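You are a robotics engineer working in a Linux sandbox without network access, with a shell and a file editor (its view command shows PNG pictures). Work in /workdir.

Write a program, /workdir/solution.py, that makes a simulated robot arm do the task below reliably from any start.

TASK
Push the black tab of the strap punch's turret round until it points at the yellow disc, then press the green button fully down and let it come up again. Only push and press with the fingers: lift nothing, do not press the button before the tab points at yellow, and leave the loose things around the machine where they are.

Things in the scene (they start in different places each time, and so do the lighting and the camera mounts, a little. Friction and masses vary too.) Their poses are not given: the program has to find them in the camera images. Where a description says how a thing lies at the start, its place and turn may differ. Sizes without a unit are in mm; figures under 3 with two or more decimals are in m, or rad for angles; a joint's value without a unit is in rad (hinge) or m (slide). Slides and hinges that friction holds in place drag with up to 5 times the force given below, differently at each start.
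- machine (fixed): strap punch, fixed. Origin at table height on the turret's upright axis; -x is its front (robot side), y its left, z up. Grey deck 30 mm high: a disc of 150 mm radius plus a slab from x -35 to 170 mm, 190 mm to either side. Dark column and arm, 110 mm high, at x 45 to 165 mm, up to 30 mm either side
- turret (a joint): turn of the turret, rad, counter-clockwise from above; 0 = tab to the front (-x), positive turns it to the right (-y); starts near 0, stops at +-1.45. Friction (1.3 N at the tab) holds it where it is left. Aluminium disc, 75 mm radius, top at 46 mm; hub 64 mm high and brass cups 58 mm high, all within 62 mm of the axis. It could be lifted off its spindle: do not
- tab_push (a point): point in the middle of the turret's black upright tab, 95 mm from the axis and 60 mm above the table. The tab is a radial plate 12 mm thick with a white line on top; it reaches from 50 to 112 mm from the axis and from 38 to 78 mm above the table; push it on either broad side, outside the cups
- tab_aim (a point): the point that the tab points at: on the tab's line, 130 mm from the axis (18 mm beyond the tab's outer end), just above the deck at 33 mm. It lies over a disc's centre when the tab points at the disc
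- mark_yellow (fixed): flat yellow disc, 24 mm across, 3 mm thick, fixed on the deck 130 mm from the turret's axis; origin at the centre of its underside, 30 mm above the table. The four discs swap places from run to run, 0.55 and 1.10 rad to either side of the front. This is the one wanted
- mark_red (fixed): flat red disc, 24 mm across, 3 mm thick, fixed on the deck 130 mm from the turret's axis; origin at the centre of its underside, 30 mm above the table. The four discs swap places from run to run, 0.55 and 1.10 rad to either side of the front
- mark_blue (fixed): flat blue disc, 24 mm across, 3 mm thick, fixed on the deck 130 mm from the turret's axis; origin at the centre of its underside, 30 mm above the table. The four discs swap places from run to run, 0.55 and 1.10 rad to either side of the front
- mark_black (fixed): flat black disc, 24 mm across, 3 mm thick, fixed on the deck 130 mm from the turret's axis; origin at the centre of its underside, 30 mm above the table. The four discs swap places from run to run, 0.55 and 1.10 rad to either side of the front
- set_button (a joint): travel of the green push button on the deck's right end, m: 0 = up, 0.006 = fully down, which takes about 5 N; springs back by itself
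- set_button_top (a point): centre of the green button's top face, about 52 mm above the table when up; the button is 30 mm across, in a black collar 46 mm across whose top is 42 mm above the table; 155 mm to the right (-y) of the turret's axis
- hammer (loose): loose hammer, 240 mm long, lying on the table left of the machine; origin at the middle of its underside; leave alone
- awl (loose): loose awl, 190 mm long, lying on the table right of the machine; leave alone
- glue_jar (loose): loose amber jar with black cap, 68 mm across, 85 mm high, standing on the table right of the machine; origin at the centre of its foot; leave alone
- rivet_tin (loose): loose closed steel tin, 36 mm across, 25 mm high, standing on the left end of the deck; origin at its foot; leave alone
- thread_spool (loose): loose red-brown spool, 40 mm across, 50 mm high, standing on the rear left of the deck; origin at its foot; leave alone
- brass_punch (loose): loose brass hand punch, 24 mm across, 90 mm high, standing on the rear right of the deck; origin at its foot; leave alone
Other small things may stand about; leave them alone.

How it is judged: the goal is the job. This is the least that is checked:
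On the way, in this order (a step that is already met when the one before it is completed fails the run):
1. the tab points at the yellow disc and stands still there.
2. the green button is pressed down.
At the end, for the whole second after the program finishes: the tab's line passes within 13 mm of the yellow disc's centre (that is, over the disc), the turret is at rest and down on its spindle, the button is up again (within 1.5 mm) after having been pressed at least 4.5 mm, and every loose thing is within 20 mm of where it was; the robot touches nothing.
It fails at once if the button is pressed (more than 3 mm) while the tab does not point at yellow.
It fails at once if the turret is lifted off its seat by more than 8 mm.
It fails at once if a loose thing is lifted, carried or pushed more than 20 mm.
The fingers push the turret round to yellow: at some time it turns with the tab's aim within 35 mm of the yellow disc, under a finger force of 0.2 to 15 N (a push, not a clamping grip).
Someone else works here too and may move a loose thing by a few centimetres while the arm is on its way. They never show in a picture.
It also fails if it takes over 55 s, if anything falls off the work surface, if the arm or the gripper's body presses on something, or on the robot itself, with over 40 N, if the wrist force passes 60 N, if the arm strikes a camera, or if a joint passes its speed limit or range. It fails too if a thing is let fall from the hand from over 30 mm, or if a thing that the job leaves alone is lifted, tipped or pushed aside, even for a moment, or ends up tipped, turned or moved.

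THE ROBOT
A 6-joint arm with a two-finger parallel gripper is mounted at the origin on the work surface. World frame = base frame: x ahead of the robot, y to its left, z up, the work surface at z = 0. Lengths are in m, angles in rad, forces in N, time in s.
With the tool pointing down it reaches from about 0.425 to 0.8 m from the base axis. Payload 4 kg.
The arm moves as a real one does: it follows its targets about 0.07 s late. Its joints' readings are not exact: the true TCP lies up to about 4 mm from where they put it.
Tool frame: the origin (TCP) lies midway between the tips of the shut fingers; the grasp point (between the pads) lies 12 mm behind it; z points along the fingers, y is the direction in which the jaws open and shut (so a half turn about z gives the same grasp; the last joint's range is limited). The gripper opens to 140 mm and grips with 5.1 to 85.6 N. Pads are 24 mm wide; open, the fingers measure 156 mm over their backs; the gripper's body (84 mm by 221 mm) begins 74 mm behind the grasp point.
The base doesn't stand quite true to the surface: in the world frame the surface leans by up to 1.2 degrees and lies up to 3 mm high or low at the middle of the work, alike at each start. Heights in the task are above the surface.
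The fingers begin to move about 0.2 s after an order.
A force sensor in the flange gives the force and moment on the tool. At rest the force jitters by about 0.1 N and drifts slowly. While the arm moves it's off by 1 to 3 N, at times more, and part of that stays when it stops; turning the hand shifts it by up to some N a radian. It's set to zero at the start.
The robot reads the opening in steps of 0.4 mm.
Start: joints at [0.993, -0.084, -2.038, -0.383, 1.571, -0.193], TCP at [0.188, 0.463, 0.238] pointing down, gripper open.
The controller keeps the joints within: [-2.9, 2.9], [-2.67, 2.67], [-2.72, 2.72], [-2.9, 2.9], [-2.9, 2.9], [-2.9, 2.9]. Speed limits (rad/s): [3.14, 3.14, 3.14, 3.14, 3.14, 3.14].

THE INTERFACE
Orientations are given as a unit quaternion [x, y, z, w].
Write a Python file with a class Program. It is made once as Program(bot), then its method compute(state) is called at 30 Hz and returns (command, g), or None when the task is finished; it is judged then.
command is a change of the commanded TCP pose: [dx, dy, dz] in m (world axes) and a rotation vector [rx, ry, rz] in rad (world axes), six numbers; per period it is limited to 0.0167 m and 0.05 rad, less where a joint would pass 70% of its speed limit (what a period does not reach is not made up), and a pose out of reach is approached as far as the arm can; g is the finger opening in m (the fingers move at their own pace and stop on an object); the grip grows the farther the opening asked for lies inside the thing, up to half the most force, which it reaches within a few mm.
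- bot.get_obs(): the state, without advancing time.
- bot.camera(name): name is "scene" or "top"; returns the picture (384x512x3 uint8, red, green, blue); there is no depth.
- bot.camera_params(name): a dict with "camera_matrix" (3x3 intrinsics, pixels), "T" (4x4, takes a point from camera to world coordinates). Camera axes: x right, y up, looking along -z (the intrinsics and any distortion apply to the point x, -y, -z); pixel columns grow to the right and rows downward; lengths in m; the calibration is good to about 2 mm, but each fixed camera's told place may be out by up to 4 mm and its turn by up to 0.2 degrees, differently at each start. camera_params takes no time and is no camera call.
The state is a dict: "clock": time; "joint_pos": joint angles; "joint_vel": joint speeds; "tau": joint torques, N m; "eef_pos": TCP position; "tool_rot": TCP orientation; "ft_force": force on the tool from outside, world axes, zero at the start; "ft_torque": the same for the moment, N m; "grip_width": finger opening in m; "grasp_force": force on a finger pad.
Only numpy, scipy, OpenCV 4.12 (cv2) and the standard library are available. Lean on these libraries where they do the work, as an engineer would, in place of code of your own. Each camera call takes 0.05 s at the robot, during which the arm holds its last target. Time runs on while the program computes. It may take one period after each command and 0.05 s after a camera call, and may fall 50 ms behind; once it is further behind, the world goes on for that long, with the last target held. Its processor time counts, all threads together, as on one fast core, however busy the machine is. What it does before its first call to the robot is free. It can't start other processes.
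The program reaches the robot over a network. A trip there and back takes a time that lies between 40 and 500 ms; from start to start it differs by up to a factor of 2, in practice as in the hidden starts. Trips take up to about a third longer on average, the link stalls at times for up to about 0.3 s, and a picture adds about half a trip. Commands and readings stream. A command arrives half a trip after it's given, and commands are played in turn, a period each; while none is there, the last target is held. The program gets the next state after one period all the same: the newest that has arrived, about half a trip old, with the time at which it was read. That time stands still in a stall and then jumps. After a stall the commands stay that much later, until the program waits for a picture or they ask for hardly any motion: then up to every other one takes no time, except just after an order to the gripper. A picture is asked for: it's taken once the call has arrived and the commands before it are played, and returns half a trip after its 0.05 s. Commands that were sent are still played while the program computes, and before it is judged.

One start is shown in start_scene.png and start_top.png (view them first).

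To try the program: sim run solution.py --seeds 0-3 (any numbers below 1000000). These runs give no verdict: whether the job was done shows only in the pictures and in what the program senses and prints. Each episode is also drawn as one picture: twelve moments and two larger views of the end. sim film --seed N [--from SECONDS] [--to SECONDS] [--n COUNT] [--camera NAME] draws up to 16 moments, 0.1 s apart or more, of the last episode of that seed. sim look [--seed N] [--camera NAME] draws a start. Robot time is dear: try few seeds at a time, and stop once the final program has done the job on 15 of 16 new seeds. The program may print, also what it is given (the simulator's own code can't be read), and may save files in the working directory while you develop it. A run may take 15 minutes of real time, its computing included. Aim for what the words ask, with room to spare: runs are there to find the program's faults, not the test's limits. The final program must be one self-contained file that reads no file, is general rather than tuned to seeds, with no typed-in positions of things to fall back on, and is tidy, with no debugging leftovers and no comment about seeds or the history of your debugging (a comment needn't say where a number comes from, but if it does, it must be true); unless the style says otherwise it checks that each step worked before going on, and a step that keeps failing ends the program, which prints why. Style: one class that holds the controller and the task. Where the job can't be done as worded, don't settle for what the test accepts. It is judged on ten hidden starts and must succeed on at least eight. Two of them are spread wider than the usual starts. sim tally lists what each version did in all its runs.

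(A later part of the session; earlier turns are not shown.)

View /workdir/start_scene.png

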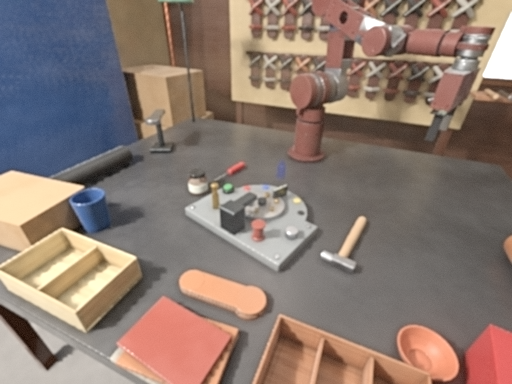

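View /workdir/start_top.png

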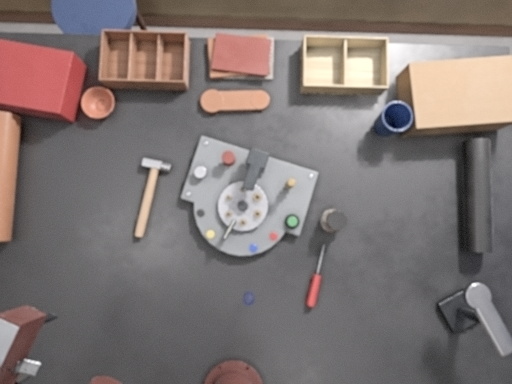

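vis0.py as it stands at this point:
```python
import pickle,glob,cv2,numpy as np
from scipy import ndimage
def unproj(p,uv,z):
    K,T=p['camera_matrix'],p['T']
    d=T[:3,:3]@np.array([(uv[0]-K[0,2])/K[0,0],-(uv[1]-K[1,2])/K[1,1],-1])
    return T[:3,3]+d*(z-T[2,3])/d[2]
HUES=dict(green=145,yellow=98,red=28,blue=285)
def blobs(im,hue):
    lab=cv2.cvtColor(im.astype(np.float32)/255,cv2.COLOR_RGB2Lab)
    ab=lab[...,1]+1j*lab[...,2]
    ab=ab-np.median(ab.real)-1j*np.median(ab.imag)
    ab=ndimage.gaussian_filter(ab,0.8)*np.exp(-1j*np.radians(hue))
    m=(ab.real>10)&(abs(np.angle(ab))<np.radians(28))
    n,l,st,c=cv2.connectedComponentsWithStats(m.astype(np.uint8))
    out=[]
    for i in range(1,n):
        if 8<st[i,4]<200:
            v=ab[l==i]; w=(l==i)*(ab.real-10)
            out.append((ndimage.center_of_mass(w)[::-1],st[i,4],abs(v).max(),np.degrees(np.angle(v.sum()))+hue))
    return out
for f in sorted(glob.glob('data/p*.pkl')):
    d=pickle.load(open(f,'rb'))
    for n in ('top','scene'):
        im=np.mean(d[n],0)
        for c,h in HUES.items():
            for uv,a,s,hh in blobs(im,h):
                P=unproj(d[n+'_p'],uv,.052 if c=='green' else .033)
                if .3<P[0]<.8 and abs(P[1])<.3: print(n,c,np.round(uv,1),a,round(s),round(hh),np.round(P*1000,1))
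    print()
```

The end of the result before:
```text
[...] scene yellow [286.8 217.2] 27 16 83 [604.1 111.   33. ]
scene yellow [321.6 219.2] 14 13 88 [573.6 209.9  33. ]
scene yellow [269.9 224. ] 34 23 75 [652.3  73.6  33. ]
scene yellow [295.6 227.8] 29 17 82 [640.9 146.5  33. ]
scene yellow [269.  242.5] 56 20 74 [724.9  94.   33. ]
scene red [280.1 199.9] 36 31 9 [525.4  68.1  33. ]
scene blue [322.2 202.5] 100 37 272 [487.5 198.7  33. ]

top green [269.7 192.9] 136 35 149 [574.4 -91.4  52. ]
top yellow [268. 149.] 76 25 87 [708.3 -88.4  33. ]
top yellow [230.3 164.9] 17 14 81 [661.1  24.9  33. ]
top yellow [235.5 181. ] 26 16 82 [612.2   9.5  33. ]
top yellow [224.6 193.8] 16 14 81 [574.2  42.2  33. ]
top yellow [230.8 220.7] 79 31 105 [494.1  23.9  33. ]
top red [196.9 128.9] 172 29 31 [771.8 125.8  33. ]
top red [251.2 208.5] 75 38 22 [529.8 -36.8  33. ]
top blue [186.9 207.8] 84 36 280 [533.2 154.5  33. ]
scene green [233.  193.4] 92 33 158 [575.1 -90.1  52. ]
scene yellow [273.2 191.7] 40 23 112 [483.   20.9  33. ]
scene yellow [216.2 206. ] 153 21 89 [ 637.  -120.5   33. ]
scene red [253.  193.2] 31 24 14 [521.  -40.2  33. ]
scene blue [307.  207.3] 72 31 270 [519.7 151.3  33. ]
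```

```bash
cd /workdir; cat > solution.py <<'E'
"""Strap punch: push the turret's tab round to the yellow disc, then press the green button.

The top camera gives the machine's pose and the tab's angle. The shut fingers push the tab
along its arc, the arm steps aside for a new picture, and the push is corrected until the tab
lies over yellow. The button is then pressed under force control.

A hand pose is (x, y, z, yaw) with the tool pointing down; yaw is the heading of the tool's x axis.
"""
import itertools

import cv2
import numpy as np
from scipy import ndimage
from scipy.optimize import least_squares
from scipy.spatial.transform import Rotation

PERIOD = 1 / 30

# The machine, in its own frame (m, rad).
DISC_SLOTS = (-1.10, -0.55, 0.55, 1.10)
DISC_RADIUS, DISC_Z = 0.130, 0.033
BUTTON = np.array([0.0, -0.155, 0.052])
TAB_TOP_Z, TAB_HALF_THICKNESS = 0.078, 0.006
TURRET_STOP = 1.45

# Colours as hue angles in the Lab a-b plane, degrees.
HUES = {"green": 148, "yellow": 102, "red": 22, "blue": 282}

# Pushing.
PUSH_RADIUS, PUSH_Z = 0.095, 0.060
FINGER_HALF_THICKNESS = 0.008
PUSH_CLEARANCE = 0.018
TRAVEL_Z = 0.150
AIM_TOLERANCE = 0.030


class TaskError(Exception):
    """A step that cannot be completed."""


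class Program:
    def __init__(self, bot):
        self.bot = bot
        self.state = None
        self.pose = None
        self.camera = bot.camera_params("top")
        self.axis = self.yaw = self.goal = None
        self.steps = self.task()

    def compute(self, state):
        self.state = state
        try:
            return next(self.steps), 0.0
        except StopIteration:
            return None

    # ---------------------------------------------------------------- vision

    def picture(self):
        return np.mean([self.bot.camera("top") for _ in range(2)], axis=0).astype(np.float32) / 255

    def project(self, points):
        K, T = self.camera["camera_matrix"], self.camera["T"]
        local = (points - T[:3, 3]) @ T[:3, :3] * [1, -1, -1]
        return (local / local[..., 2:]) @ K[:2].T

    def unproject(self, pixel, z):
        K, T = self.camera["camera_matrix"], self.camera["T"]
        ray = T[:3, :3] @ (np.linalg.solve(K, [*pixel, 1]) * [1, -1, -1])
        return (T[:3, 3] + ray * (z - T[2, 3]) / ray[2])[:2]

    def colour_spots(self, image):
        """World xy of every small patch of each colour."""
        lab = cv2.cvtColor(image, cv2.COLOR_RGB2Lab)
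        ab = cv2.GaussianBlur(lab[..., 1:], (0, 0), 0.8)
        ab -= np.median(ab[::4, ::4], axis=(0, 1))
        spots = {}
        for colour, hue in HUES.items():
            c, s = np.cos(np.radians(hue)), np.sin(np.radians(hue))
            along, across = ab[..., 0] * c + ab[..., 1] * s, ab[..., 1] * c - ab[..., 0] * s
            weight = (along - 9) * (np.abs(across) < 0.55 * along)
            count, labels, stats, _ = cv2.connectedComponentsWithStats((weight > 0).astype(np.uint8))
            z = BUTTON[2] if colour == "green" else DISC_Z
            found = []
            for i in range(1, count):
                u, v, w, h, area = stats[i]
                if 20 < area < 250:
                    box = np.s_[v:v + h, u:u + w]
                    dv, du = ndimage.center_of_mass(weight[box] * (labels[box] == i))
                    found.append(self.unproject((u + du, v + dv), z))
            spots[colour] = np.reshape(found, (-1, 2))
        return spots

    def find_machine(self, image):
        spots = {c: p @ [1, 1j] for c, p in self.colour_spots(image).items()}
        if any(len(p) == 0 for p in spots.values()):
            return None
        button = BUTTON[0] + 1j * BUTTON[1]
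        best = None
        for slots in itertools.permutations(DISC_SLOTS, 3):
            model = np.append(button, -DISC_RADIUS * np.exp(1j * np.array(slots)))
            for green, yellow in itertools.product(spots["green"], spots["yellow"]):
                if abs(abs(yellow - green) - abs(model[1] - button)) > 0.015:
                    continue
                guess = green + (model - button) * (yellow - green) / (model[1] - button)
                seen = np.array([p[np.argmin(np.abs(p - g))] for p, g in zip(spots.values(), guess)])
                yaw = np.angle(np.vdot(model - model.mean(), seen - seen.mean()))
                turned = model * np.exp(1j * yaw)
                axis = np.mean(seen - turned)
                misfit = np.abs(axis + turned - seen).max()
                if best is None or misfit < best[0]:
                    best = misfit, axis, yaw, slots[0]
        return best

    def at(self, angle, radius, z, side=0.0):
        """World point at a turret angle and radius, `side` off the radial line towards larger angles."""
        p = self.axis - (radius + 1j * side) * np.exp(1j * (self.yaw + angle))
        return np.stack(np.broadcast_arrays(p.real, p.imag, z), axis=-1)

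    def find_tab(self, image):
        grey = cv2.cvtColor(image, cv2.COLOR_RGB2GRAY)
        angles = np.arange(-TURRET_STOP - 0.05, TURRET_STOP + 0.05, 0.004)
        radii = np.linspace(0.078, 0.106, 12)

        def shade(side):
            pixels = self.project(self.at(angles[:, None], radii, TAB_TOP_Z, side))
            return ndimage.map_coordinates(grey, [pixels[..., 1], pixels[..., 0]], order=3)

        line, left, right = shade(0.0), shade(-0.0055), shade(0.0055)
        ridge = np.median(line - np.maximum(left, right), axis=1)
        sym = np.mean(line - (left + right) / 2, axis=1)
        i = np.argmax(ridge)
        near = np.abs(angles - angles[i]) < 0.04
        far = np.abs(angles - angles[i]) > 0.15
        return angles[near][np.argmax(sym[near])], ridge[i], ridge[far].max(), angles[i]

    # ---------------------------------------------------------------- motion

    def command(self, pose):
        delta = pose - self.pose
        self.pose = np.array(pose)
        return np.array([*delta[:3], 0, 0, delta[3]])

    def follow(self, path, speed, turn_rate=1.0):
        samples = np.array([path(s) for s in np.linspace(0, 1, 20)])
        legs = np.diff(samples, axis=0)
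        length, turn = np.linalg.norm(legs[:, :3], axis=1).sum(), np.abs(legs[:, 3]).sum()
        duration = max(np.pi / 2 * max(length / speed, turn / turn_rate), np.sqrt(5 * length / 1.5), 0.2)
        count = int(np.ceil(duration / PERIOD))
        for k in range(1, count + 1):
            yield self.command(path((1 - np.cos(np.pi * k / count)) / 2))

    def move(self, pose, speed=0.3):
        start = self.pose
        yield from self.follow(lambda s: start + s * (pose - start), speed)

    def wait(self, t):
        for _ in range(round(t / PERIOD)):
            yield np.zeros(6)

    def finger_pose(self, angle, side, z):
        return np.append(self.at(angle, PUSH_RADIUS, z, side), self.yaw + angle)

    def report(self, what):
        s = self.state
        R = Rotation.from_quat(s["tool_rot"])
        want = Rotation.from_euler("xz", [np.pi, self.pose[3]])
        print(what, round(s["clock"], 2), np.round(1000 * (s["eef_pos"] - self.pose[:3]), 1),
              np.round((R * want.inv()).as_rotvec(), 4), np.round(s["ft_force"], 1), np.round(s["joint_pos"], 2), s["grip_width"])

    def task(self):
        x = Rotation.from_quat(self.state["tool_rot"]).as_matrix()[:, 0]
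        self.pose = np.append(self.state["eef_pos"], np.arctan2(x[1], x[0]))
        image = self.picture()
        misfit, self.axis, self.yaw, self.goal = self.find_machine(image)
        tab = self.find_tab(image)
        print(misfit, self.axis, self.yaw, self.goal, tab)
        tab = tab[0]
        d = np.sign(self.goal - tab)
        touch = TAB_HALF_THICKNESS + FINGER_HALF_THICKNESS
        yield from self.move(self.finger_pose(tab, -d * (touch + PUSH_CLEARANCE), TRAVEL_Z))
        yield from self.wait(0.7)
        self.report("hover")
        self.picture(); self.bot.camera("scene")
        yield from self.move(self.finger_pose(tab, -d * (touch + PUSH_CLEARANCE), PUSH_Z), 0.12)
        yield from self.wait(0.7)
        self.report("down")
        self.bot.camera("scene")
        yield from self.move(self.finger_pose(tab, -d * touch, PUSH_Z), 0.03)
        yield from self.follow(lambda s: self.finger_pose(tab + s * (self.goal - tab), -d * touch, PUSH_Z), 0.06)
        yield from self.wait(0.7)
        self.report("pushed")
        self.picture(); self.bot.camera("scene")
        yield from self.move(self.finger_pose(self.goal, -d * (touch + 0.012), PUSH_Z), 0.05)
        yield from self.move(self.finger_pose(self.goal, -d * (touch + 0.012), TRAVEL_Z))
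        yield from self.move(np.append(self.at(-d * 1.3, 0.2, TRAVEL_Z), self.yaw))
        yield from self.wait(0.3)
        self.report("aside")
        tab = self.find_tab(self.picture())
        print(tab)
        if abs(tab[0] - self.goal) > 0.08:
            return
        b = np.append(self.at(np.pi / 2, 0.155, TRAVEL_Z), self.yaw)
        yield from self.move(b)
        b[2] = 0.066
        yield from self.move(b, 0.15)
        yield from self.wait(0.7)
        self.report("button")
        self.bot.camera("scene")
        f0 = self.state["ft_force"][2]
        while self.state["ft_force"][2] - f0 < 10 and self.pose[2] > 0.034:
            yield self.command(self.pose - [0, 0, 0.00015, 0])
        yield from self.wait(0.7)
        self.report("pressed")
        while self.pose[2] < 0.066:
            yield self.command(self.pose + [0, 0, 0.0003, 0])
        b[2] = TRAVEL_Z
        yield from self.move(b)
E
cat > mkdev.py <<'E'
# builds dev.py = solution.py + logging
import sys
src=open(sys.argv[1] if len(sys.argv)>1 else 'solution.py').read()
src+='''
import pickle,time
_P=Program
class _Bot:
    def __init__(s,b): s.b=b; s.pics=[]; s.t=0
    def camera(s,n):
        im=s.b.camera(n); s.pics.append((s.t,n,im)); return im
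    def __getattr__(s,k): return getattr(s.b,k)
class Program(_P):
    def __init__(s,bot):
        s._log=[]; super().__init__(_Bot(bot))
    def compute(s,st):
        s.bot.t=st['clock']
        r=super().compute(st)
        s._log.append((st,None if s.pose is None else s.pose.copy()))
        if r is None:
            pickle.dump(dict(log=s._log,pics=s.bot.pics,cam=s.camera,scene=s.bot.camera_params('scene')),open('/workdir/data/r%d.pkl'%(time.time()*1000),'wb'))
        return r
'''
open('dev.py','w').write(src)
E
cat > tv.py <<'E'
import pickle,glob,cv2,numpy as np,time
from solution import *
ds=[pickle.load(open(f,'rb')) for f in sorted(glob.glob('data/p*.pkl'))]
class B:
    def __init__(s,p): s.p=p
    def camera_params(s,n): return s.p
items=[('real',np.mean(d['top'],0),d['top_p']) for d in ds]+[(f,cv2.imread(f)[...,::-1],ds[1]['top_p']) for f in sorted(glob.glob('look/top*'))]
for f,im,p in items:
    P=Program(B(p)); im=(im/255).astype(np.float32); t=time.time()
    m,P.axis,P.yaw,P.goal=P.find_machine(im)
    print(f,round(m*1000,1),np.round(P.axis,3),round(P.yaw,2),P.goal,np.round(P.find_tab(im),3),round(time.time()-t,3))
E
python3 tv.py
```

```text
real 0.6 (0.606+0.169j) 0.27 -1.1 [0.    0.169 0.007 0.012] 0.127
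real 0.3 (0.62+0.057j) -0.29 0.55 [0.12  0.252 0.012 0.108] 0.029
look/top_100.png 2.5 (0.623+0.048j) -0.26 0.55 [-0.036  0.191  0.002 -0.048] 0.03
look/top_101.png 0.5 (0.648-0.031j) 0.03 0.55 [-0.256  0.244  0.013 -0.268] 0.031
look/top_102.png 4.5 (0.585+0.061j) -0.11 1.1 [0.1   0.167 0.004 0.092] 0.033
look/top_103.png 1.6 (0.581+0.062j) 0.22 1.1 [0.212 0.248 0.004 0.22 ] 0.031
look/top_104.png 0.9 (0.656+0.154j) -0.24 -1.1 [0.152 0.18  0.018 0.136] 0.027
look/top_105.png 0.3 (0.611+0.086j) -0.02 -1.1 [0.192 0.264 0.001 0.188] 0.03
look/top_106.png 4.4 (0.586-0.112j) -0.0 1.1 [-0.044  0.143  0.004 -0.04 ] 0.029
look/top_107.png 5.2 (0.66-0.061j) 0.14 0.55 [0.048 0.219 0.002 0.04 ] 0.029
look/top_108.png 0.8 (0.534-0.091j) -0.12 -0.55 [-0.224  0.26   0.003 -0.232] 0.03
look/top_109.png 1.7 (0.602+0.003j) -0.13 0.55 [0.184 0.205 0.003 0.192] 0.03
look/top_110.png 1.4 (0.641+0.084j) -0.0 0.55 [ 0.004  0.229  0.002 -0.004] 0.029
look/top_111.png 4.0 (0.612+0.011j) 0.1 -0.55 [0.24  0.294 0.002 0.24 ] 0.029
look/top_112.png 1.4 (0.633+0.063j) -0.31 -0.55 [-0.14   0.195  0.013 -0.152] 0.03
look/top_113.png 4.8 (0.542-0.205j) 0.06 1.1 [0.292 0.258 0.003 0.3  ] 0.03
look/top_114.png 0.9 (0.66-0.101j) 0.1 1.1 [-0.032  0.222  0.011 -0.024] 0.03
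look/top_115.png 0.7 (0.616+0.113j) 0.2 -1.1 [0.24  0.233 0.002 0.244] 0.03
look/top_116.png 0.7 (0.588+0.011j) 0.29 0.55 [-0.172  0.19   0.001 -0.164] 0.034
look/top_117.png 2.2 (0.566-0.119j) -0.08 1.1 [0.148 0.242 0.003 0.152] 0.033
look/top_118.png 2.4 (0.583-0.028j) -0.15 1.1 [0.044 0.263 0.004 0.044] 0.037
look/top_119.png 0.9 (0.584+0.124j) -0.22 -1.1 [0.1   0.214 0.009 0.08 ] 0.035
look/top_120.png 5.9 (0.575-0.187j) 0.1 1.1 [-0.016  0.235  0.004 -0.008] 0.034
look/top_121.png 2.7 (0.58-0.085j) 0.06 -0.55 [0.216 0.268 0.003 0.216] 0.031
look/top_122.png 5.5 (0.569-0.178j) -0.16 -1.1 [-0.068  0.228  0.004 -0.072] 0.031
look/top_123.png 6.4 (0.59-0.177j) -0.2 0.55 [0.012 0.188 0.011 0.02 ] 0.031
look/top_124.png 2.1 (0.621+0.118j) 0.15 -1.1 [-0.06   0.23   0.007 -0.056] 0.042
look/top_125.png 1.5 (0.647+0.018j) -0.17 -1.1 [-0.256  0.189  0.007 -0.268] 0.033
look/top_126.png 4.1 (0.59-0.022j) 0.29 -1.1 [0.248 0.22  0.002 0.252] 0.039
look/top_127.png 3.8 (0.552-0.024j) 0.23 -0.55 [0.2   0.162 0.008 0.208] 0.032
look/top_128.png 3.1 (0.649+0.042j) -0.06 0.55 [0.064 0.195 0.003 0.056] 0.03
look/top_129.png 3.3 (0.584-0.152j) 0.25 0.55 [0.26  0.236 0.002 0.264] 0.034
look/top_130.png 5.1 (0.542-0.145j) -0.07 1.1 [0.232 0.284 0.007 0.24 ] 0.032
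look/top_131.png 3.3 (0.625-0.081j) -0.23 0.55 [0.084 0.298 0.003 0.08 ] 0.034
look/top_132.png 2.1 (0.556-0.036j) 0.25 -1.1 [-0.144  0.217  0.006 -0.14 ] 0.034
look/top_133.png 4.1 (0.61-0.028j) 0.05 1.1 [-0.112  0.264  0.002 -0.124] 0.037
look/top_134.png 3.0 (0.567-0.039j) 0.17 1.1 [0.012 0.284 0.002 0.016] 0.036
look/top_135.png 3.3 (0.568-0.005j) 0.3 0.55 [-0.148  0.21   0.008 -0.144] 0.032
look/top_136.png 3.1 (0.584-0.173j) -0.08 -1.1 [-0.2    0.168  0.001 -0.212] 0.031
look/top_137.png 5.5 (0.644-0.061j) 0.08 -1.1 [-0.016  0.161  0.002 -0.004] 0.032
look/top_138.png 3.3 (0.584+0.107j) 0.27 1.1 [-0.244  0.235  0.003 -0.252] 0.031
look/top_139.png 5.0 (0.567-0.08j) -0.29 0.55 [-0.084  0.247  0.005 -0.092] 0.03
look/top_140.png 2.0 (0.6+0.149j) -0.17 1.1 [0.24  0.253 0.003 0.244] 0.031
look/top_141.png 1.1 (0.637+0.076j) -0.2 1.1 [-0.192  0.262  0.003 -0.204] 0.032
look/top_142.png 0.6 (0.585-0.067j) 0.28 -1.1 [-0.26   0.216  0.008 -0.26 ] 0.034
look/top_143.png 1.2 (0.609+0.14j) 0.1 0.55 [-0.092  0.163  0.003 -0.104] 0.031
look/top_144.png 2.1 (0.59-0.088j) -0.23 -1.1 [-0.212  0.219  0.005 -0.216] 0.032
look/top_145.png 1.2 (0.602-0.111j) -0.17 -0.55 [-0.22   0.197  0.006 -0.224] 0.033
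look/top_146.png 2.3 (0.599-0.079j) -0.1 0.55 [-0.236  0.234  0.001 -0.24 ] 0.031
look/top_147.png 3.3 (0.627+0.103j) 0.03 -1.1 [-0.216  0.255  0.003 -0.216] 0.034
```

```bash
cd /workdir; python3 mkdev.py; sim run dev.py --seeds 0; ls pics data
```

```text
seed 0: ran (29.2 s, 0.1 s of it while the program computed)
  peaks (forces smoothed over 0.04 s; joint_speed as a share of its limit): {'wrist_N': 19.96, 'joint_speed': 0.36}
  printed:
    0.0003127617680806526 (0.6196445965825457+0.05698851443712745j) -0.2944927776409015 0.55 (np.float64(0.12000000000000144), np.float32(0.25224409), np.float32(0.011508912), np.float64(0.10800000000000143))
    hover 3.68 [2.5 4.  5.7] [-0.0001  0.0003  0.0001] [ 4.  -4.4 -0.1] [ 0.03  0.21 -2.03 -0.67  1.57  0.2 ] 0.000365
    down 5.99 [2.7 4.  5.9] [ 0.     -0.0003 -0.    ] [ 4.1 -4.3 -0.3] [ 0.02  0.45 -2.11 -0.98  1.57  0.2 ] 0.000365
    pushed 8.91 [1.2 6.4 4.7] [0.0057 0.0031 0.0016] [-2.1  1.3  1.9] [-0.08  0.41 -2.17 -1.01  1.58 -0.34] 0.000365
    aside 11.8 [1.5 3.8 3.2] [-0.0011  0.0042  0.0002] [ 4.2 -5.6 -0.1] [ 0.25  0.58 -1.5  -0.5   1.57  0.55] 0.000365
    (np.float64(0.5080000000000018), np.float32(0.25529888), np.float32(0.0066812336), np.float64(0.5080000000000018))
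    button 15.55 [2.8 4.  6. ] [-0.0002 -0.0006  0.0002] [ 3.9 -5.8 -0.1] [-0.31  0.51 -1.96 -0.9   1.57 -0.02] 0.000365
    pressed 23.53 [2.9 4.1 6.7] [-0.0006 -0.0014  0.0005] [-7.7 -1.1 16. ] [-0.31  0.6  -1.96 -0.99  1.57 -0.02] 0.000365
seed 0 drawn, picture: /workdir/pics/film_3_0.png
1 run
data:
p0_9459.pkl
p1_9548.pkl
r1799217830848.pkl

pics:
film_3_0.png
look_1.png
v.png
```

View /workdir/pics/film_3_0.png

```bash
cd /workdir; cat > pl.py <<'E'
import pickle,glob,cv2,numpy as np,sys
f=sorted(glob.glob('data/r*.pkl'))[int(sys.argv[1]) if len(sys.argv)>1 else -1]
d=pickle.load(open(f,'rb'))
t=np.array([s['clock'] for s,_ in d['log']]);P=np.array([s['eef_pos'] for s,_ in d['log']]);F=np.array([s['ft_force'] for s,_ in d['log']]);C=np.array([c for _,c in d['log']])
if __name__=='__main__':
  for i in range(0,len(t),4): print(i,round(t[i],2),np.round(C[i,:3]*1000,1),np.round((P[i]-C[i,:3])*1000,1),np.round(F[i],1))
  ims=[cv2.resize(im[60:300,120:400],None,fx=2,fy=2,interpolation=cv2.INTER_CUBIC) for k,(tt,n,im) in enumerate(d['pics']) if n=='scene' or d['pics'][k-1][1]=='top']
  while len(ims)%3: ims.append(ims[0]*0)
  cv2.imwrite('pics/v.png',np.vstack([np.hstack(ims[i:i+3]) for i in range(0,len(ims),3)])[...,::-1])
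E
python3 pl.py; python3 -c "import matplotlib"
```

View /workdir/pics/v.png

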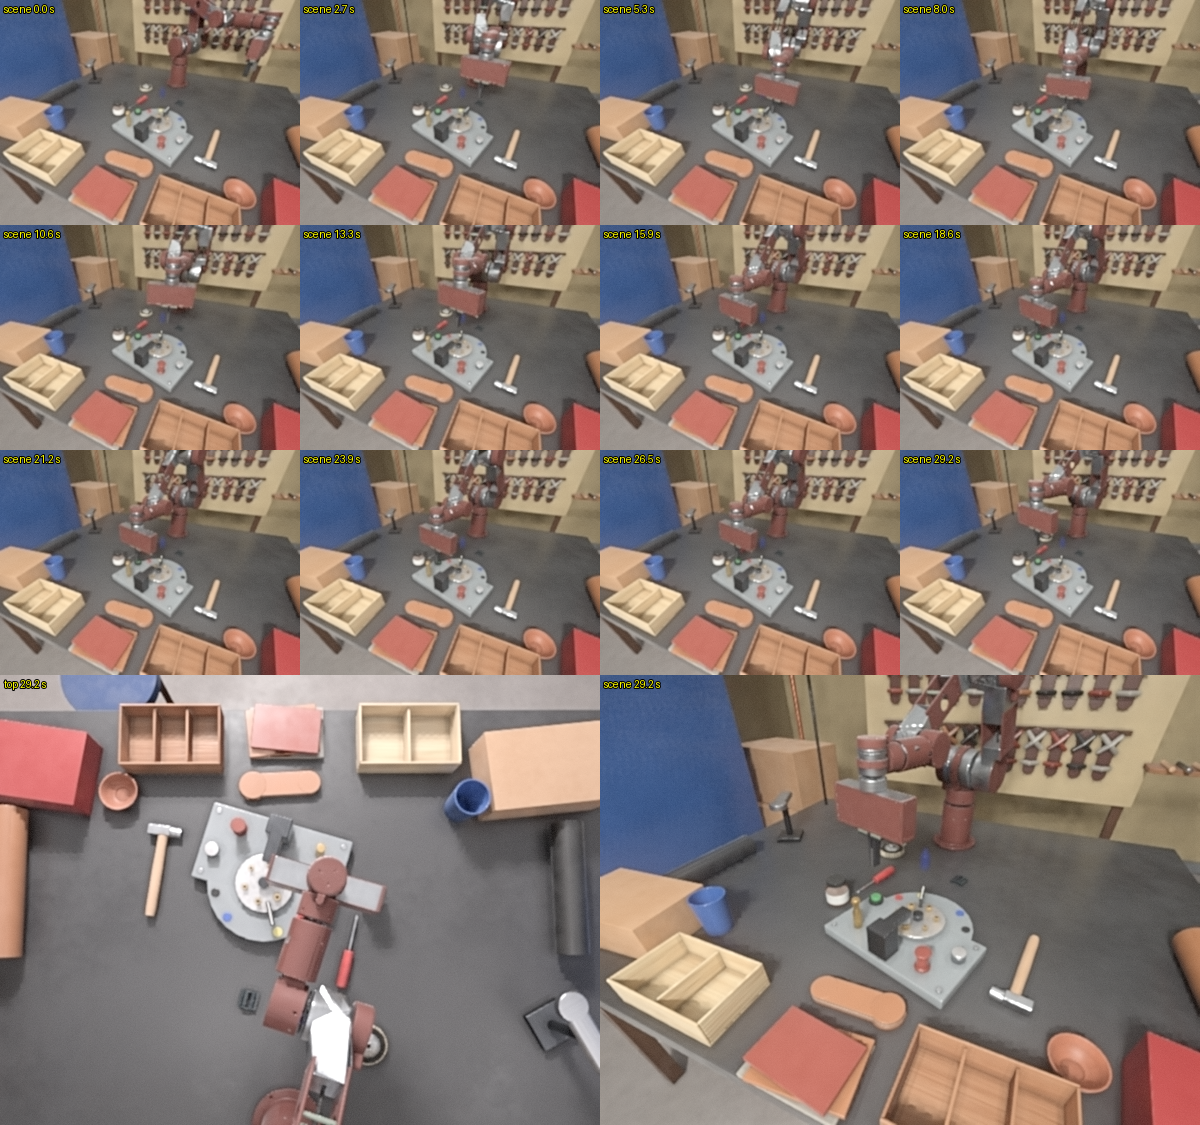

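```text
0 0.0 [185.7 459.1 232.6] [-0.1  0.1  0. ] [0. 0. 0.]
4 0.48 [188.9 455.8 231.8] [-3.4  3.5  0.8] [ 0.1 -0.3 -0.5]
8 0.61 [196.5 448.1 230. ] [-8.2 10.5  4.2] [-0.8  0.8  0.2]
12 0.72 [208.1 436.1 227.3] [-13.9  18.5   7.7] [-1.   0.2  0.1]
16 0.88 [223.6 420.3 223.6] [-17.1  23.    9.5] [-1.8  1.2 -0.2]
20 1.02 [242.4 401.  219.1] [-21.3  27.9  11.2] [ 0.9  0.5 -0.3]
24 1.15 [264.2 378.7 213.9] [-25.2  31.8  12.2] [ 1.1  0.3 -0. ]
28 1.28 [288.4 354.  208.1] [-28.4  35.1  13.1] [-0.3  0.1  0.5]
32 1.42 [314.3 327.4 201.9] [-30.9  37.6  13.8] [ 0.7 -0.1 -1.2]
36 1.55 [341.4 299.7 195.4] [-32.5  39.2  14.3] [1.7 0.5 0. ]
40 1.68 [368.9 271.6 188.9] [-32.9  40.   15.3] [ 1.8 -1.  -0.2]
44 1.82 [396.1 243.7 182.4] [-32.8  39.7  15.2] [ 2.4 -1.1 -1.1]
48 1.95 [422.4 216.8 176.1] [-32.4  38.3  14. ] [ 4.8 -1.9 -1. ]
52 2.08 [447.1 191.5 170.2] [-30.3  36.3  13.6] [ 3.1 -2.7  0.1]
56 2.22 [469.5 168.6 164.8] [-27.6  33.4  12.7] [ 2.1 -3.9  0.3]
60 2.35 [489.2 148.5 160.1] [-24.1  29.7  11.7] [ 4.  -3.5 -0.5]
64 2.48 [505.5 131.7 156.2] [-19.9  25.4  10.5] [ 3.4 -4.3 -0.4]
68 2.61 [518.1 118.8 153.2] [-16.2  21.5   9.5] [ 4.1 -4.6 -0.6]
72 2.74 [526.7 110.  151.2] [-10.6  16.1   8.2] [ 4.5 -3.6 -1.5]
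76 2.88 [531.1 105.6 150.1] [-4.1 10.1  7. ] [ 4.3 -5.5  0.1]
80 3.02 [531.6 105.  150. ] [1.1 5.2 5.9] [ 3.8 -5.9  0.5]
84 3.15 [531.6 105.  150. ] [2.5 4.  5.7] [ 4.4 -4.7 -0.7]
88 3.28 [531.6 105.  150. ] [2.5 3.9 5.7] [ 4.  -4.9 -0.1]
92 3.42 [531.6 105.  150. ] [2.5 4.  5.7] [ 4.2 -4.8 -0.1]
96 3.54 [531.6 105.  150. ] [2.5 4.  5.7] [ 4.1 -4.7 -0.2]
100 3.68 [531.6 105.  149.8] [2.5 4.  5.9] [ 4.  -4.4 -0.1]
104 4.22 [531.6 105.  145.8] [ 2.6  4.1 10. ] [ 4.2 -4.5  0.1]
108 4.36 [531.6 105.  136.8] [ 4.2  4.1 17.8] [ 4.1 -4.7  0.4]
112 4.49 [531.6 105.  124. ] [ 3.1  4.1 20.4] [ 4.  -4.1 -0. ]
116 4.62 [531.6 105.  108.9] [ 2.8  4.1 23.4] [ 3.8 -5.2  0.2]
120 4.75 [531.6 105.   93.4] [ 2.8  4.1 24. ] [ 3.7 -5.8  1. ]
124 4.88 [531.6 105.   79.2] [ 2.3  4.  22.3] [ 4.1 -5.3 -0.3]
128 5.03 [531.6 105.   68.1] [ 2.8  4.  18.8] [ 4.4 -5.  -0.3]
132 5.16 [531.6 105.   61.5] [ 2.4  4.  13.1] [ 2.8 -5.5 -1.4]
136 5.29 [531.6 105.   60. ] [2.4 4.1 7.5] [ 4.1 -5.  -0.3]
140 5.42 [531.6 105.   60. ] [2.5 4.1 5.4] [ 3.9 -4.3 -0.6]
144 5.56 [531.6 105.   60. ] [2.7 4.1 5.6] [ 4.1 -4.7  0.1]
148 5.68 [531.6 105.   60. ] [2.8 4.1 5.8] [ 4.3 -4.7  0.4]
152 5.82 [531.6 105.   60. ] [2.7 4.1 5.9] [ 4.  -4.7 -0.1]
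156 5.96 [531.6 105.   60. ] [2.7 4.  5.9] [ 3.9 -4.4 -0.3]
160 6.23 [531.5 104.2  60. ] [2.8 4.8 5.9] [ 4.  -4.6  0.1]
164 6.38 [531.1 101.9  60. ] [3.  6.5 5.8] [ 4.5 -4.3 -0.4]
168 6.51 [530.5  98.5  60. ] [3.  7.7 5.6] [ 3.2 -4.8 -0.1]
172 6.63 [529.8  94.7  60. ] [3.3 8.4 5.8] [ 3.8 -4.2  0.1]
176 6.78 [529.2  91.2  60. ] [3.3 7.8 5.8] [ 3.8 -4.8 -0.1]
180 6.91 [528.7  88.5  60. ] [3.2 7.  5.9] [ 3.4 -4.   0.3]
184 7.03 [528.5  87.3  60. ] [2.9 5.6 5.9] [ 4.3 -5.2 -0.1]
188 7.18 [528.3  86.5  60. ] [2.9 4.8 5.9] [ 3.7 -4.1 -0.1]
192 7.31 [527.2  83.   60. ] [3.8 7.9 5.9] [ 4.4 -4.  -0.1]
196 7.44 [525.8  77.3  60. ] [ 4.3 10.7  5.8] [ 3.7 -3.5 -0.5]
200 7.58 [524.5  70.   60. ] [ 4.3 15.4  6. ] [ 6.8  2.  -2.9]
204 7.71 [523.8  62.3  60. ] [ 3.2 16.4  5.7] [1.7 3.  1.1]
208 7.84 [523.6  55.2  60. ] [ 2.  15.7  5.4] [0.  2.5 2.8]
212 7.98 [523.9  49.8  60. ] [ 1.2 13.6  5.1] [-1.9  1.8  1.9]
216 8.11 [524.2  46.9  60. ] [ 1.  10.4  4.9] [-1.4  1.8  2.2]
220 8.23 [524.2  46.5  60. ] [1.1 7.3 4.8] [-1.8  1.6  2.2]
224 8.38 [524.2  46.5  60. ] [1.2 6.4 4.7] [-1.8  1.4  1.1]
228 8.51 [524.2  46.5  60. ] [1.2 6.4 4.7] [-2.   1.6  1.5]
232 8.64 [524.2  46.5  60. ] [1.2 6.4 4.7] [-2.3  1.4  1.7]
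236 8.78 [524.2  46.5  60. ] [1.2 6.4 4.7] [-1.6  1.4  1.7]
240 8.91 [524.1  46.7  60. ] [1.2 6.2 4.7] [-2.1  1.3  1.9]
244 9.45 [523.1  50.8  60. ] [2.3 2.1 4.7] [-2.   1.5  1.6]
248 9.59 [521.6  56.4  60. ] [ 3.9 -3.4  5.1] [ 2.3 -0.8 -0.6]
252 9.73 [521.2  58.1  60.8] [ 4.7 -1.9  5.7] [ 3.9 -2.8  0.2]
256 9.87 [521.2  58.1  77.9] [  2.8   3.4 -11.9] [ 3.2 -2.4 -0.3]
260 10.0 [521.2  58.1 109.2] [  0.7   3.6 -40.7] [ 3.5 -2.8 -2.9]
264 10.13 [521.2  58.1 138.3] [  0.4   3.8 -46. ] [ 4.4 -2.5 -3.1]
268 10.26 [521.2  58.1 150. ] [  2.1   4.  -24.6] [ 1.8 -2.2 -0.7]
272 10.4 [524.3  64.1 150. ] [ 0.6 -2.1  4. ] [ 2.9 -2.   2. ]
276 10.53 [533.2  81.4 150. ] [ -8.5 -18.9   7.8] [ 3.5 -4.   0.6]
280 10.67 [547.  107.8 150. ] [-18.7 -35.1   4.5] [ 4.  -4.6  1.1]
284 10.79 [563.8 140.3 150. ] [-25.1 -48.    4.6] [ 1.1 -5.8  0.5]
288 10.92 [581.7 174.8 150. ] [-28.1 -53.6   4.2] [ 4.  -5.6 -0.8]
292 11.06 [598.6 207.2 150. ] [-27.6 -52.3   3.7] [ 4.7 -3.8  0.3]
296 11.19 [612.3 233.7 150. ] [-23.7 -44.2   3.1] [ 2.5 -3.2 -0.8]
300 11.32 [621.3 250.9 150. ] [-16.8 -30.2   2.4] [ 2.5 -5.1 -0. ]
304 11.46 [624.4 256.9 150. ] [ -7.7 -12.2   1.8] [ 5.1 -5.1 -1. ]
308 11.59 [624.4 256.9 150. ] [-0.7  1.8  1.4] [ 4.1 -4.   0.3]
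312 11.73 [624.4 256.9 150. ] [1.4 4.1 2.6] [ 4.9 -5.8  0.4]
316 12.15 [624.  254.5 150. ] [2.8 6.4 5.5] [ 4.4 -5.4 -0.4]
320 12.28 [622.5 243.7 150. ] [ 4.1 16.1  5.9] [ 4.  -4.2 -0.4]
324 12.42 [619.8 224.8 150. ] [ 5.6 25.6  6. ] [ 3.2 -3.4 -0.4]
328 12.54 [616.1 198.8 150. ] [ 7.  35.2  6. ] [ 4.2 -3.5  0.3]
332 12.68 [611.5 167.  150. ] [ 8.1 42.3  6.3] [ 3.6 -4.9 -0.4]
336 12.82 [606.4 131.  150. ] [ 8.7 45.5  6.6] [ 3.4 -5.3 -0.6]
340 12.95 [600.9  92.6 150. ] [ 9.2 48.4  6.8] [ 3.9 -5.8  0.8]
344 13.08 [595.4  53.6 150. ] [ 9.4 49.   7.1] [ 5.6 -4.8  0.6]
348 13.22 [590.   16.2 150. ] [ 9.2 47.3  7.3] [ 3.6 -5.5  0.8]
352 13.35 [585.1 -18.  150. ] [ 8.6 43.4  7.4] [ 5.3 -5.4  0.5]
356 13.48 [581. -47. 150.] [ 8.1 39.5  7.5] [ 2.9 -4.9  0.7]
360 13.62 [577.8 -69.6 150. ] [ 6.6 29.7  7.5] [ 3.3 -4.9 -1.3]
364 13.75 [575.6 -84.5 150. ] [ 5.3 20.7  7.5] [ 3.6 -5.3  0.4]
368 13.88 [574.7 -91.1 150. ] [ 3.8 11.4  7. ] [ 3.2 -6.2 -0.5]
372 14.01 [574.7 -91.3 147.5] [3.  4.3 9.6] [ 3.6 -5.6  0.6]
376 14.14 [574.7 -91.3 136.8] [ 3.3  4.  19.2] [ 4.1 -4.3  0.4]
380 14.28 [574.7 -91.3 120. ] [ 3.4  3.8 27.1] [ 4.1 -5.8  0.9]
384 14.41 [574.7 -91.3 100.7] [ 2.7  4.  29.6] [ 4.8 -5.9  0.5]
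388 14.54 [574.7 -91.3  82.9] [ 2.5  4.1 27.8] [ 4.  -5.7  0.1]
392 14.68 [574.7 -91.3  70.5] [ 2.1  4.2 20. ] [ 3.8 -5.  -0.1]
396 14.82 [574.7 -91.3  66. ] [ 1.8  4.3 10.2] [ 3.6 -5.  -0.1]
400 14.95 [574.7 -91.3  66. ] [2.  4.3 4.7] [ 3.8 -5.4 -0.9]
404 15.08 [574.7 -91.3  66. ] [2.7 4.1 5.6] [ 3.9 -5.3  0.6]
408 15.22 [574.7 -91.3  66. ] [2.9 4.  6. ] [ 4.1 -5.4  0.3]
412 15.35 [574.7 -91.3  66. ] [2.8 4.  6. ] [ 3.9 -5.7  0.4]
416 15.48 [574.7 -91.3  66. ] [2.8 4.  6. ] [ 3.6 -5.3  0.2]
420 15.77 [574.7 -91.3  65.6] [2.8 4.  6.4] [ 4.  -5.7  0.4]
424 15.9 [574.7 -91.3  65. ] [2.7 4.1 6.9] [ 4.1 -5.4 -0.1]
428 16.03 [574.7 -91.3  64.4] [2.9 4.  7.3] [ 4.2 -5.5  0.4]
432 16.16 [574.7 -91.3  63.8] [2.7 4.1 6.8] [ 3.9 -5.  -0. ]
436 16.3 [574.7 -91.3  63.2] [2.7 4.1 6.7] [ 4.1 -5.6 -0. ]
440 16.4 [574.7 -91.3  62.6] [2.6 4.1 6.7] [ 3.4 -5.5  0.2]
444 16.57 [574.7 -91.3  62. ] [2.6 4.1 6.6] [ 4.1 -5.   0.1]
448 16.69 [574.7 -91.3  61.4] [2.7 4.1 6.9] [ 3.6 -4.8  0.1]
452 16.83 [574.7 -91.3  60.8] [2.6 4.  6.7] [ 3.9 -5.  -0.1]
456 16.97 [574.7 -91.3  60.2] [2.6 4.  6.8] [ 3.8 -5.6 -0. ]
460 17.09 [574.7 -91.3  59.6] [2.6 4.  6.8] [ 4.1 -5.4  0.6]
464 17.23 [574.7 -91.3  59. ] [2.6 4.  6.8] [ 3.9 -5.7  0.5]
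468 17.37 [574.7 -91.3  58.4] [2.6 4.  6.8] [ 3.9 -5.4  0. ]
472 17.5 [574.7 -91.3  57.8] [2.6 4.  6.8] [ 3.7 -5.7  0.1]
476 17.62 [574.7 -91.3  57.2] [2.6 4.  6.8] [ 3.9 -5.5 -0.3]
480 17.76 [574.7 -91.3  56.6] [2.6 4.  6.8] [ 3.6 -5.4  0. ]
484 17.9 [574.7 -91.3  56. ] [2.6 4.  6.8] [ 3.8 -5.1  0. ]
488 18.03 [574.7 -91.3  55.4] [2.6 4.  6.8] [ 4.  -5.4  0.3]
492 18.17 [574.7 -91.3  54.8] [2.6 4.  6.8] [ 4.1 -5.   0.1]
496 18.3 [574.7 -91.3  54.2] [2.6 4.  6.8] [ 4.5 -5.5  0.2]
500 18.38 [574.7 -91.3  53.6] [2.6 4.  7. ] [ 3.9 -5.2  0.4]
504 18.56 [574.7 -91.3  53. ] [2.6 4.  6.8] [ 3.6 -5.5  0.4]
508 18.7 [574.7 -91.3  52.4] [2.7 4.  7. ] [ 4.3 -5.5  0.1]
512 18.83 [574.7 -91.3  51.8] [2.6 4.  6.9] [ 3.8 -4.9  0.3]
516 18.97 [574.7 -91.3  51.2] [2.6 4.  6.9] [ 3.8 -5.1  0.1]
520 19.1 [574.7 -91.3  50.6] [2.6 4.  6.9] [ 4.4 -5.5  0.2]
524 19.23 [574.7 -91.3  50. ] [2.6 4.  6.9] [ 3.9 -4.9  0.6]
528 19.37 [574.7 -91.3  49.4] [2.6 4.  6.9] [ 3.8 -5.5 -0.1]
532 19.5 [574.7 -91.3  48.8] [2.6 4.  6.9] [ 3.9 -5.3  0.2]
536 19.63 [574.7 -91.3  48.2] [2.6 4.  6.9] [ 4.3 -4.8  0.3]
540 19.77 [574.7 -91.3  47.6] [2.6 4.  6.9] [ 4.3 -5.2  0.4]
544 19.9 [574.7 -91.3  47. ] [2.6 4.  6.9] [ 3.6 -5.1  0.2]
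548 20.03 [574.7 -91.3  46.4] [2.6 4.  6.9] [ 4.2 -5.3  0.3]
552 20.17 [574.7 -91.3  45.8] [2.6 4.  6.9] [ 4.1 -5.2  0.5]
556 20.3 [574.7 -91.3  45.2] [2.6 4.  6.9] [ 4.  -5.2  0.6]
560 20.43 [574.7 -91.3  44.6] [2.6 4.  6.9] [ 4.3 -5.4  0.3]
564 20.57 [574.7 -91.3  44. ] [2.6 4.  6.9] [ 4.2 -5.3  0.1]
568 20.69 [574.7 -91.3  43.4] [2.6 4.  7. ] [ 4.7 -5.3  0.5]
572 20.83 [574.7 -91.3  42.8] [2.6 4.  6.9] [ 4.1 -5.4  0.9]
576 20.97 [574.7 -91.3  42.2] [2.6 4.  6.9] [ 4.2 -5.4 -0. ]
580 21.09 [574.7 -91.3  41.6] [2.6 4.  6.9] [ 4.4 -5.3  0.3]
584 21.23 [574.7 -91.3  41. ] [2.6 4.  6.9] [ 4.5 -5.2  0.4]
588 21.37 [574.7 -91.3  40.4] [2.6 4.  6.9] [ 3.9 -5.   0.5]
592 21.49 [574.7 -91.3  39.8] [2.7 4.  7.1] [ 2.6 -4.6  1.7]
596 21.62 [574.7 -91.3  39.2] [2.7 4.  7.1] [ 2.9 -4.7  1.9]
600 21.77 [574.7 -91.3  38.6] [2.7 4.  7. ] [ 3.  -4.1  2.5]
604 21.9 [574.7 -91.3  38. ] [2.7 4.  7. ] [ 2.4 -4.4  2.8]
608 22.03 [574.7 -91.3  37.4] [2.7 4.  7. ] [ 2.3 -4.3  3.4]
612 22.15 [574.7 -91.3  36.8] [2.7 4.  7.1] [ 1.7 -4.1  3.1]
616 22.15 [574.7 -91.3  36.2] [2.7 4.  7.7] [ 1.7 -4.1  3.1]
620 22.43 [574.7 -91.3  35.6] [2.7 4.  7.4] [ 2.  -3.7  4.2]
624 22.57 [574.7 -91.3  35. ] [2.7 4.1 7.5] [ 1.7 -4.1  4.3]
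628 22.69 [574.7 -91.3  34.4] [2.7 4.1 7.5] [ 1.5 -4.   4.5]
632 22.83 [574.7 -91.3  33.9] [2.7 4.1 7.3] [ 1.7 -3.4  5. ]
636 22.97 [574.7 -91.3  33.9] [2.8 4.1 6.9] [-1.4 -3.3  7.7]
640 23.1 [574.7 -91.3  33.9] [2.9 4.1 6.7] [-6.4 -1.4 14.4]
644 23.23 [574.7 -91.3  33.9] [2.9 4.1 6.7] [-7.6 -1.5 16.3]
648 23.37 [574.7 -91.3  33.9] [2.9 4.1 6.7] [-7.4 -1.2 16.4]
652 23.5 [574.7 -91.3  33.9] [2.9 4.1 6.7] [-7.3 -1.3 16. ]
656 23.63 [574.7 -91.3  35.1] [2.9 4.1 5.5] [-7.5 -1.5 16.1]
660 23.77 [574.7 -91.3  36.3] [2.8 4.1 4.4] [-2.  -2.7  9.1]
664 23.9 [574.7 -91.3  37.5] [2.7 4.1 4. ] [ 2.2 -3.6  4.5]
668 24.02 [574.7 -91.3  38.7] [2.7 4.  3.7] [ 3.  -3.5  3.6]
672 24.06 [574.7 -91.3  39.9] [2.7 4.  2.9] [ 3.3 -4.1  3.1]
676 24.3 [574.7 -91.3  41.1] [2.6 4.  3.4] [ 4.6 -4.6  2.4]
680 24.43 [574.7 -91.3  42.3] [2.6 4.  2.4] [ 5.6 -4.8  2.2]
684 24.57 [574.7 -91.3  43.5] [2.6 4.  2.6] [ 5.4 -4.2  1.7]
688 24.7 [574.7 -91.3  44.7] [2.1 3.7 2.3] [ 3.6 -5.4 -0.2]
692 24.83 [574.7 -91.3  45.9] [1.9 3.7 2. ] [ 3.9 -4.7 -0.2]
696 24.97 [574.7 -91.3  47.1] [2.  3.7 2.1] [ 3.6 -4.9 -0. ]
700 25.09 [574.7 -91.3  48.3] [2.1 3.7 2.2] [ 4.  -5.  -0.8]
704 25.23 [574.7 -91.3  49.5] [2.4 3.7 2.5] [ 4.3 -5.8 -0.3]
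708 25.37 [574.7 -91.3  50.7] [2.5 3.8 2.6] [ 3.7 -5.2 -0.2]
712 25.5 [574.7 -91.3  51.9] [2.5 3.8 2.6] [ 4.1 -5.  -0.3]
716 25.62 [574.7 -91.3  53.1] [2.5 3.8 2.6] [ 3.9 -5.7 -0.1]
720 25.77 [574.7 -91.3  54.3] [2.6 3.8 2.6] [ 4.1 -5.3  0.3]
724 25.9 [574.7 -91.3  55.5] [2.6 3.9 2.6] [ 3.9 -5.  -0. ]
728 26.03 [574.7 -91.3  56.7] [2.6 3.9 2.6] [ 4.1 -5.5  0.4]
732 26.17 [574.7 -91.3  57.9] [2.6 4.  2.6] [ 3.9 -5.3 -0. ]
736 26.29 [574.7 -91.3  59.1] [2.6 4.  2.6] [ 4.  -5.2 -0.6]
740 26.42 [574.7 -91.3  60.3] [2.6 4.  2.6] [ 3.9 -5.7 -0.6]
744 26.57 [574.7 -91.3  61.5] [2.6 4.  2.6] [ 3.8 -5.6 -0.2]
748 26.7 [574.7 -91.3  62.7] [2.6 4.  2.6] [ 3.8 -5.1 -0.5]
752 26.82 [574.7 -91.3  63.9] [2.6 4.  2.6] [ 3.5 -5.8 -0.4]
756 26.92 [574.7 -91.3  65.1] [2.6 4.  2.2] [ 3.9 -5.4 -0.5]
760 26.92 [574.7 -91.3  66.8] [2.6 4.  0.5] [ 3.9 -5.4 -0.5]
764 27.23 [574.7 -91.3  84.7] [  2.6   4.  -14.5] [ 4.  -5.  -0.7]
768 27.37 [574.7 -91.3 116.2] [  2.6   4.  -44.8] [ 4.3 -5.3 -0.7]
772 27.49 [574.7 -91.3 142.9] [  1.1   4.3 -69.7] [ 4.3 -4.7 -1.7]
776 27.62 [574.7 -91.3 150. ] [  0.6   4.6 -54.8] [ 3.7 -5.3 -0.3]
Traceback (most recent call last):
  File "<string>", line 1, in <module>
    import matplotlib
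ModuleNotFoundError: No module named 'matplotlib'
```

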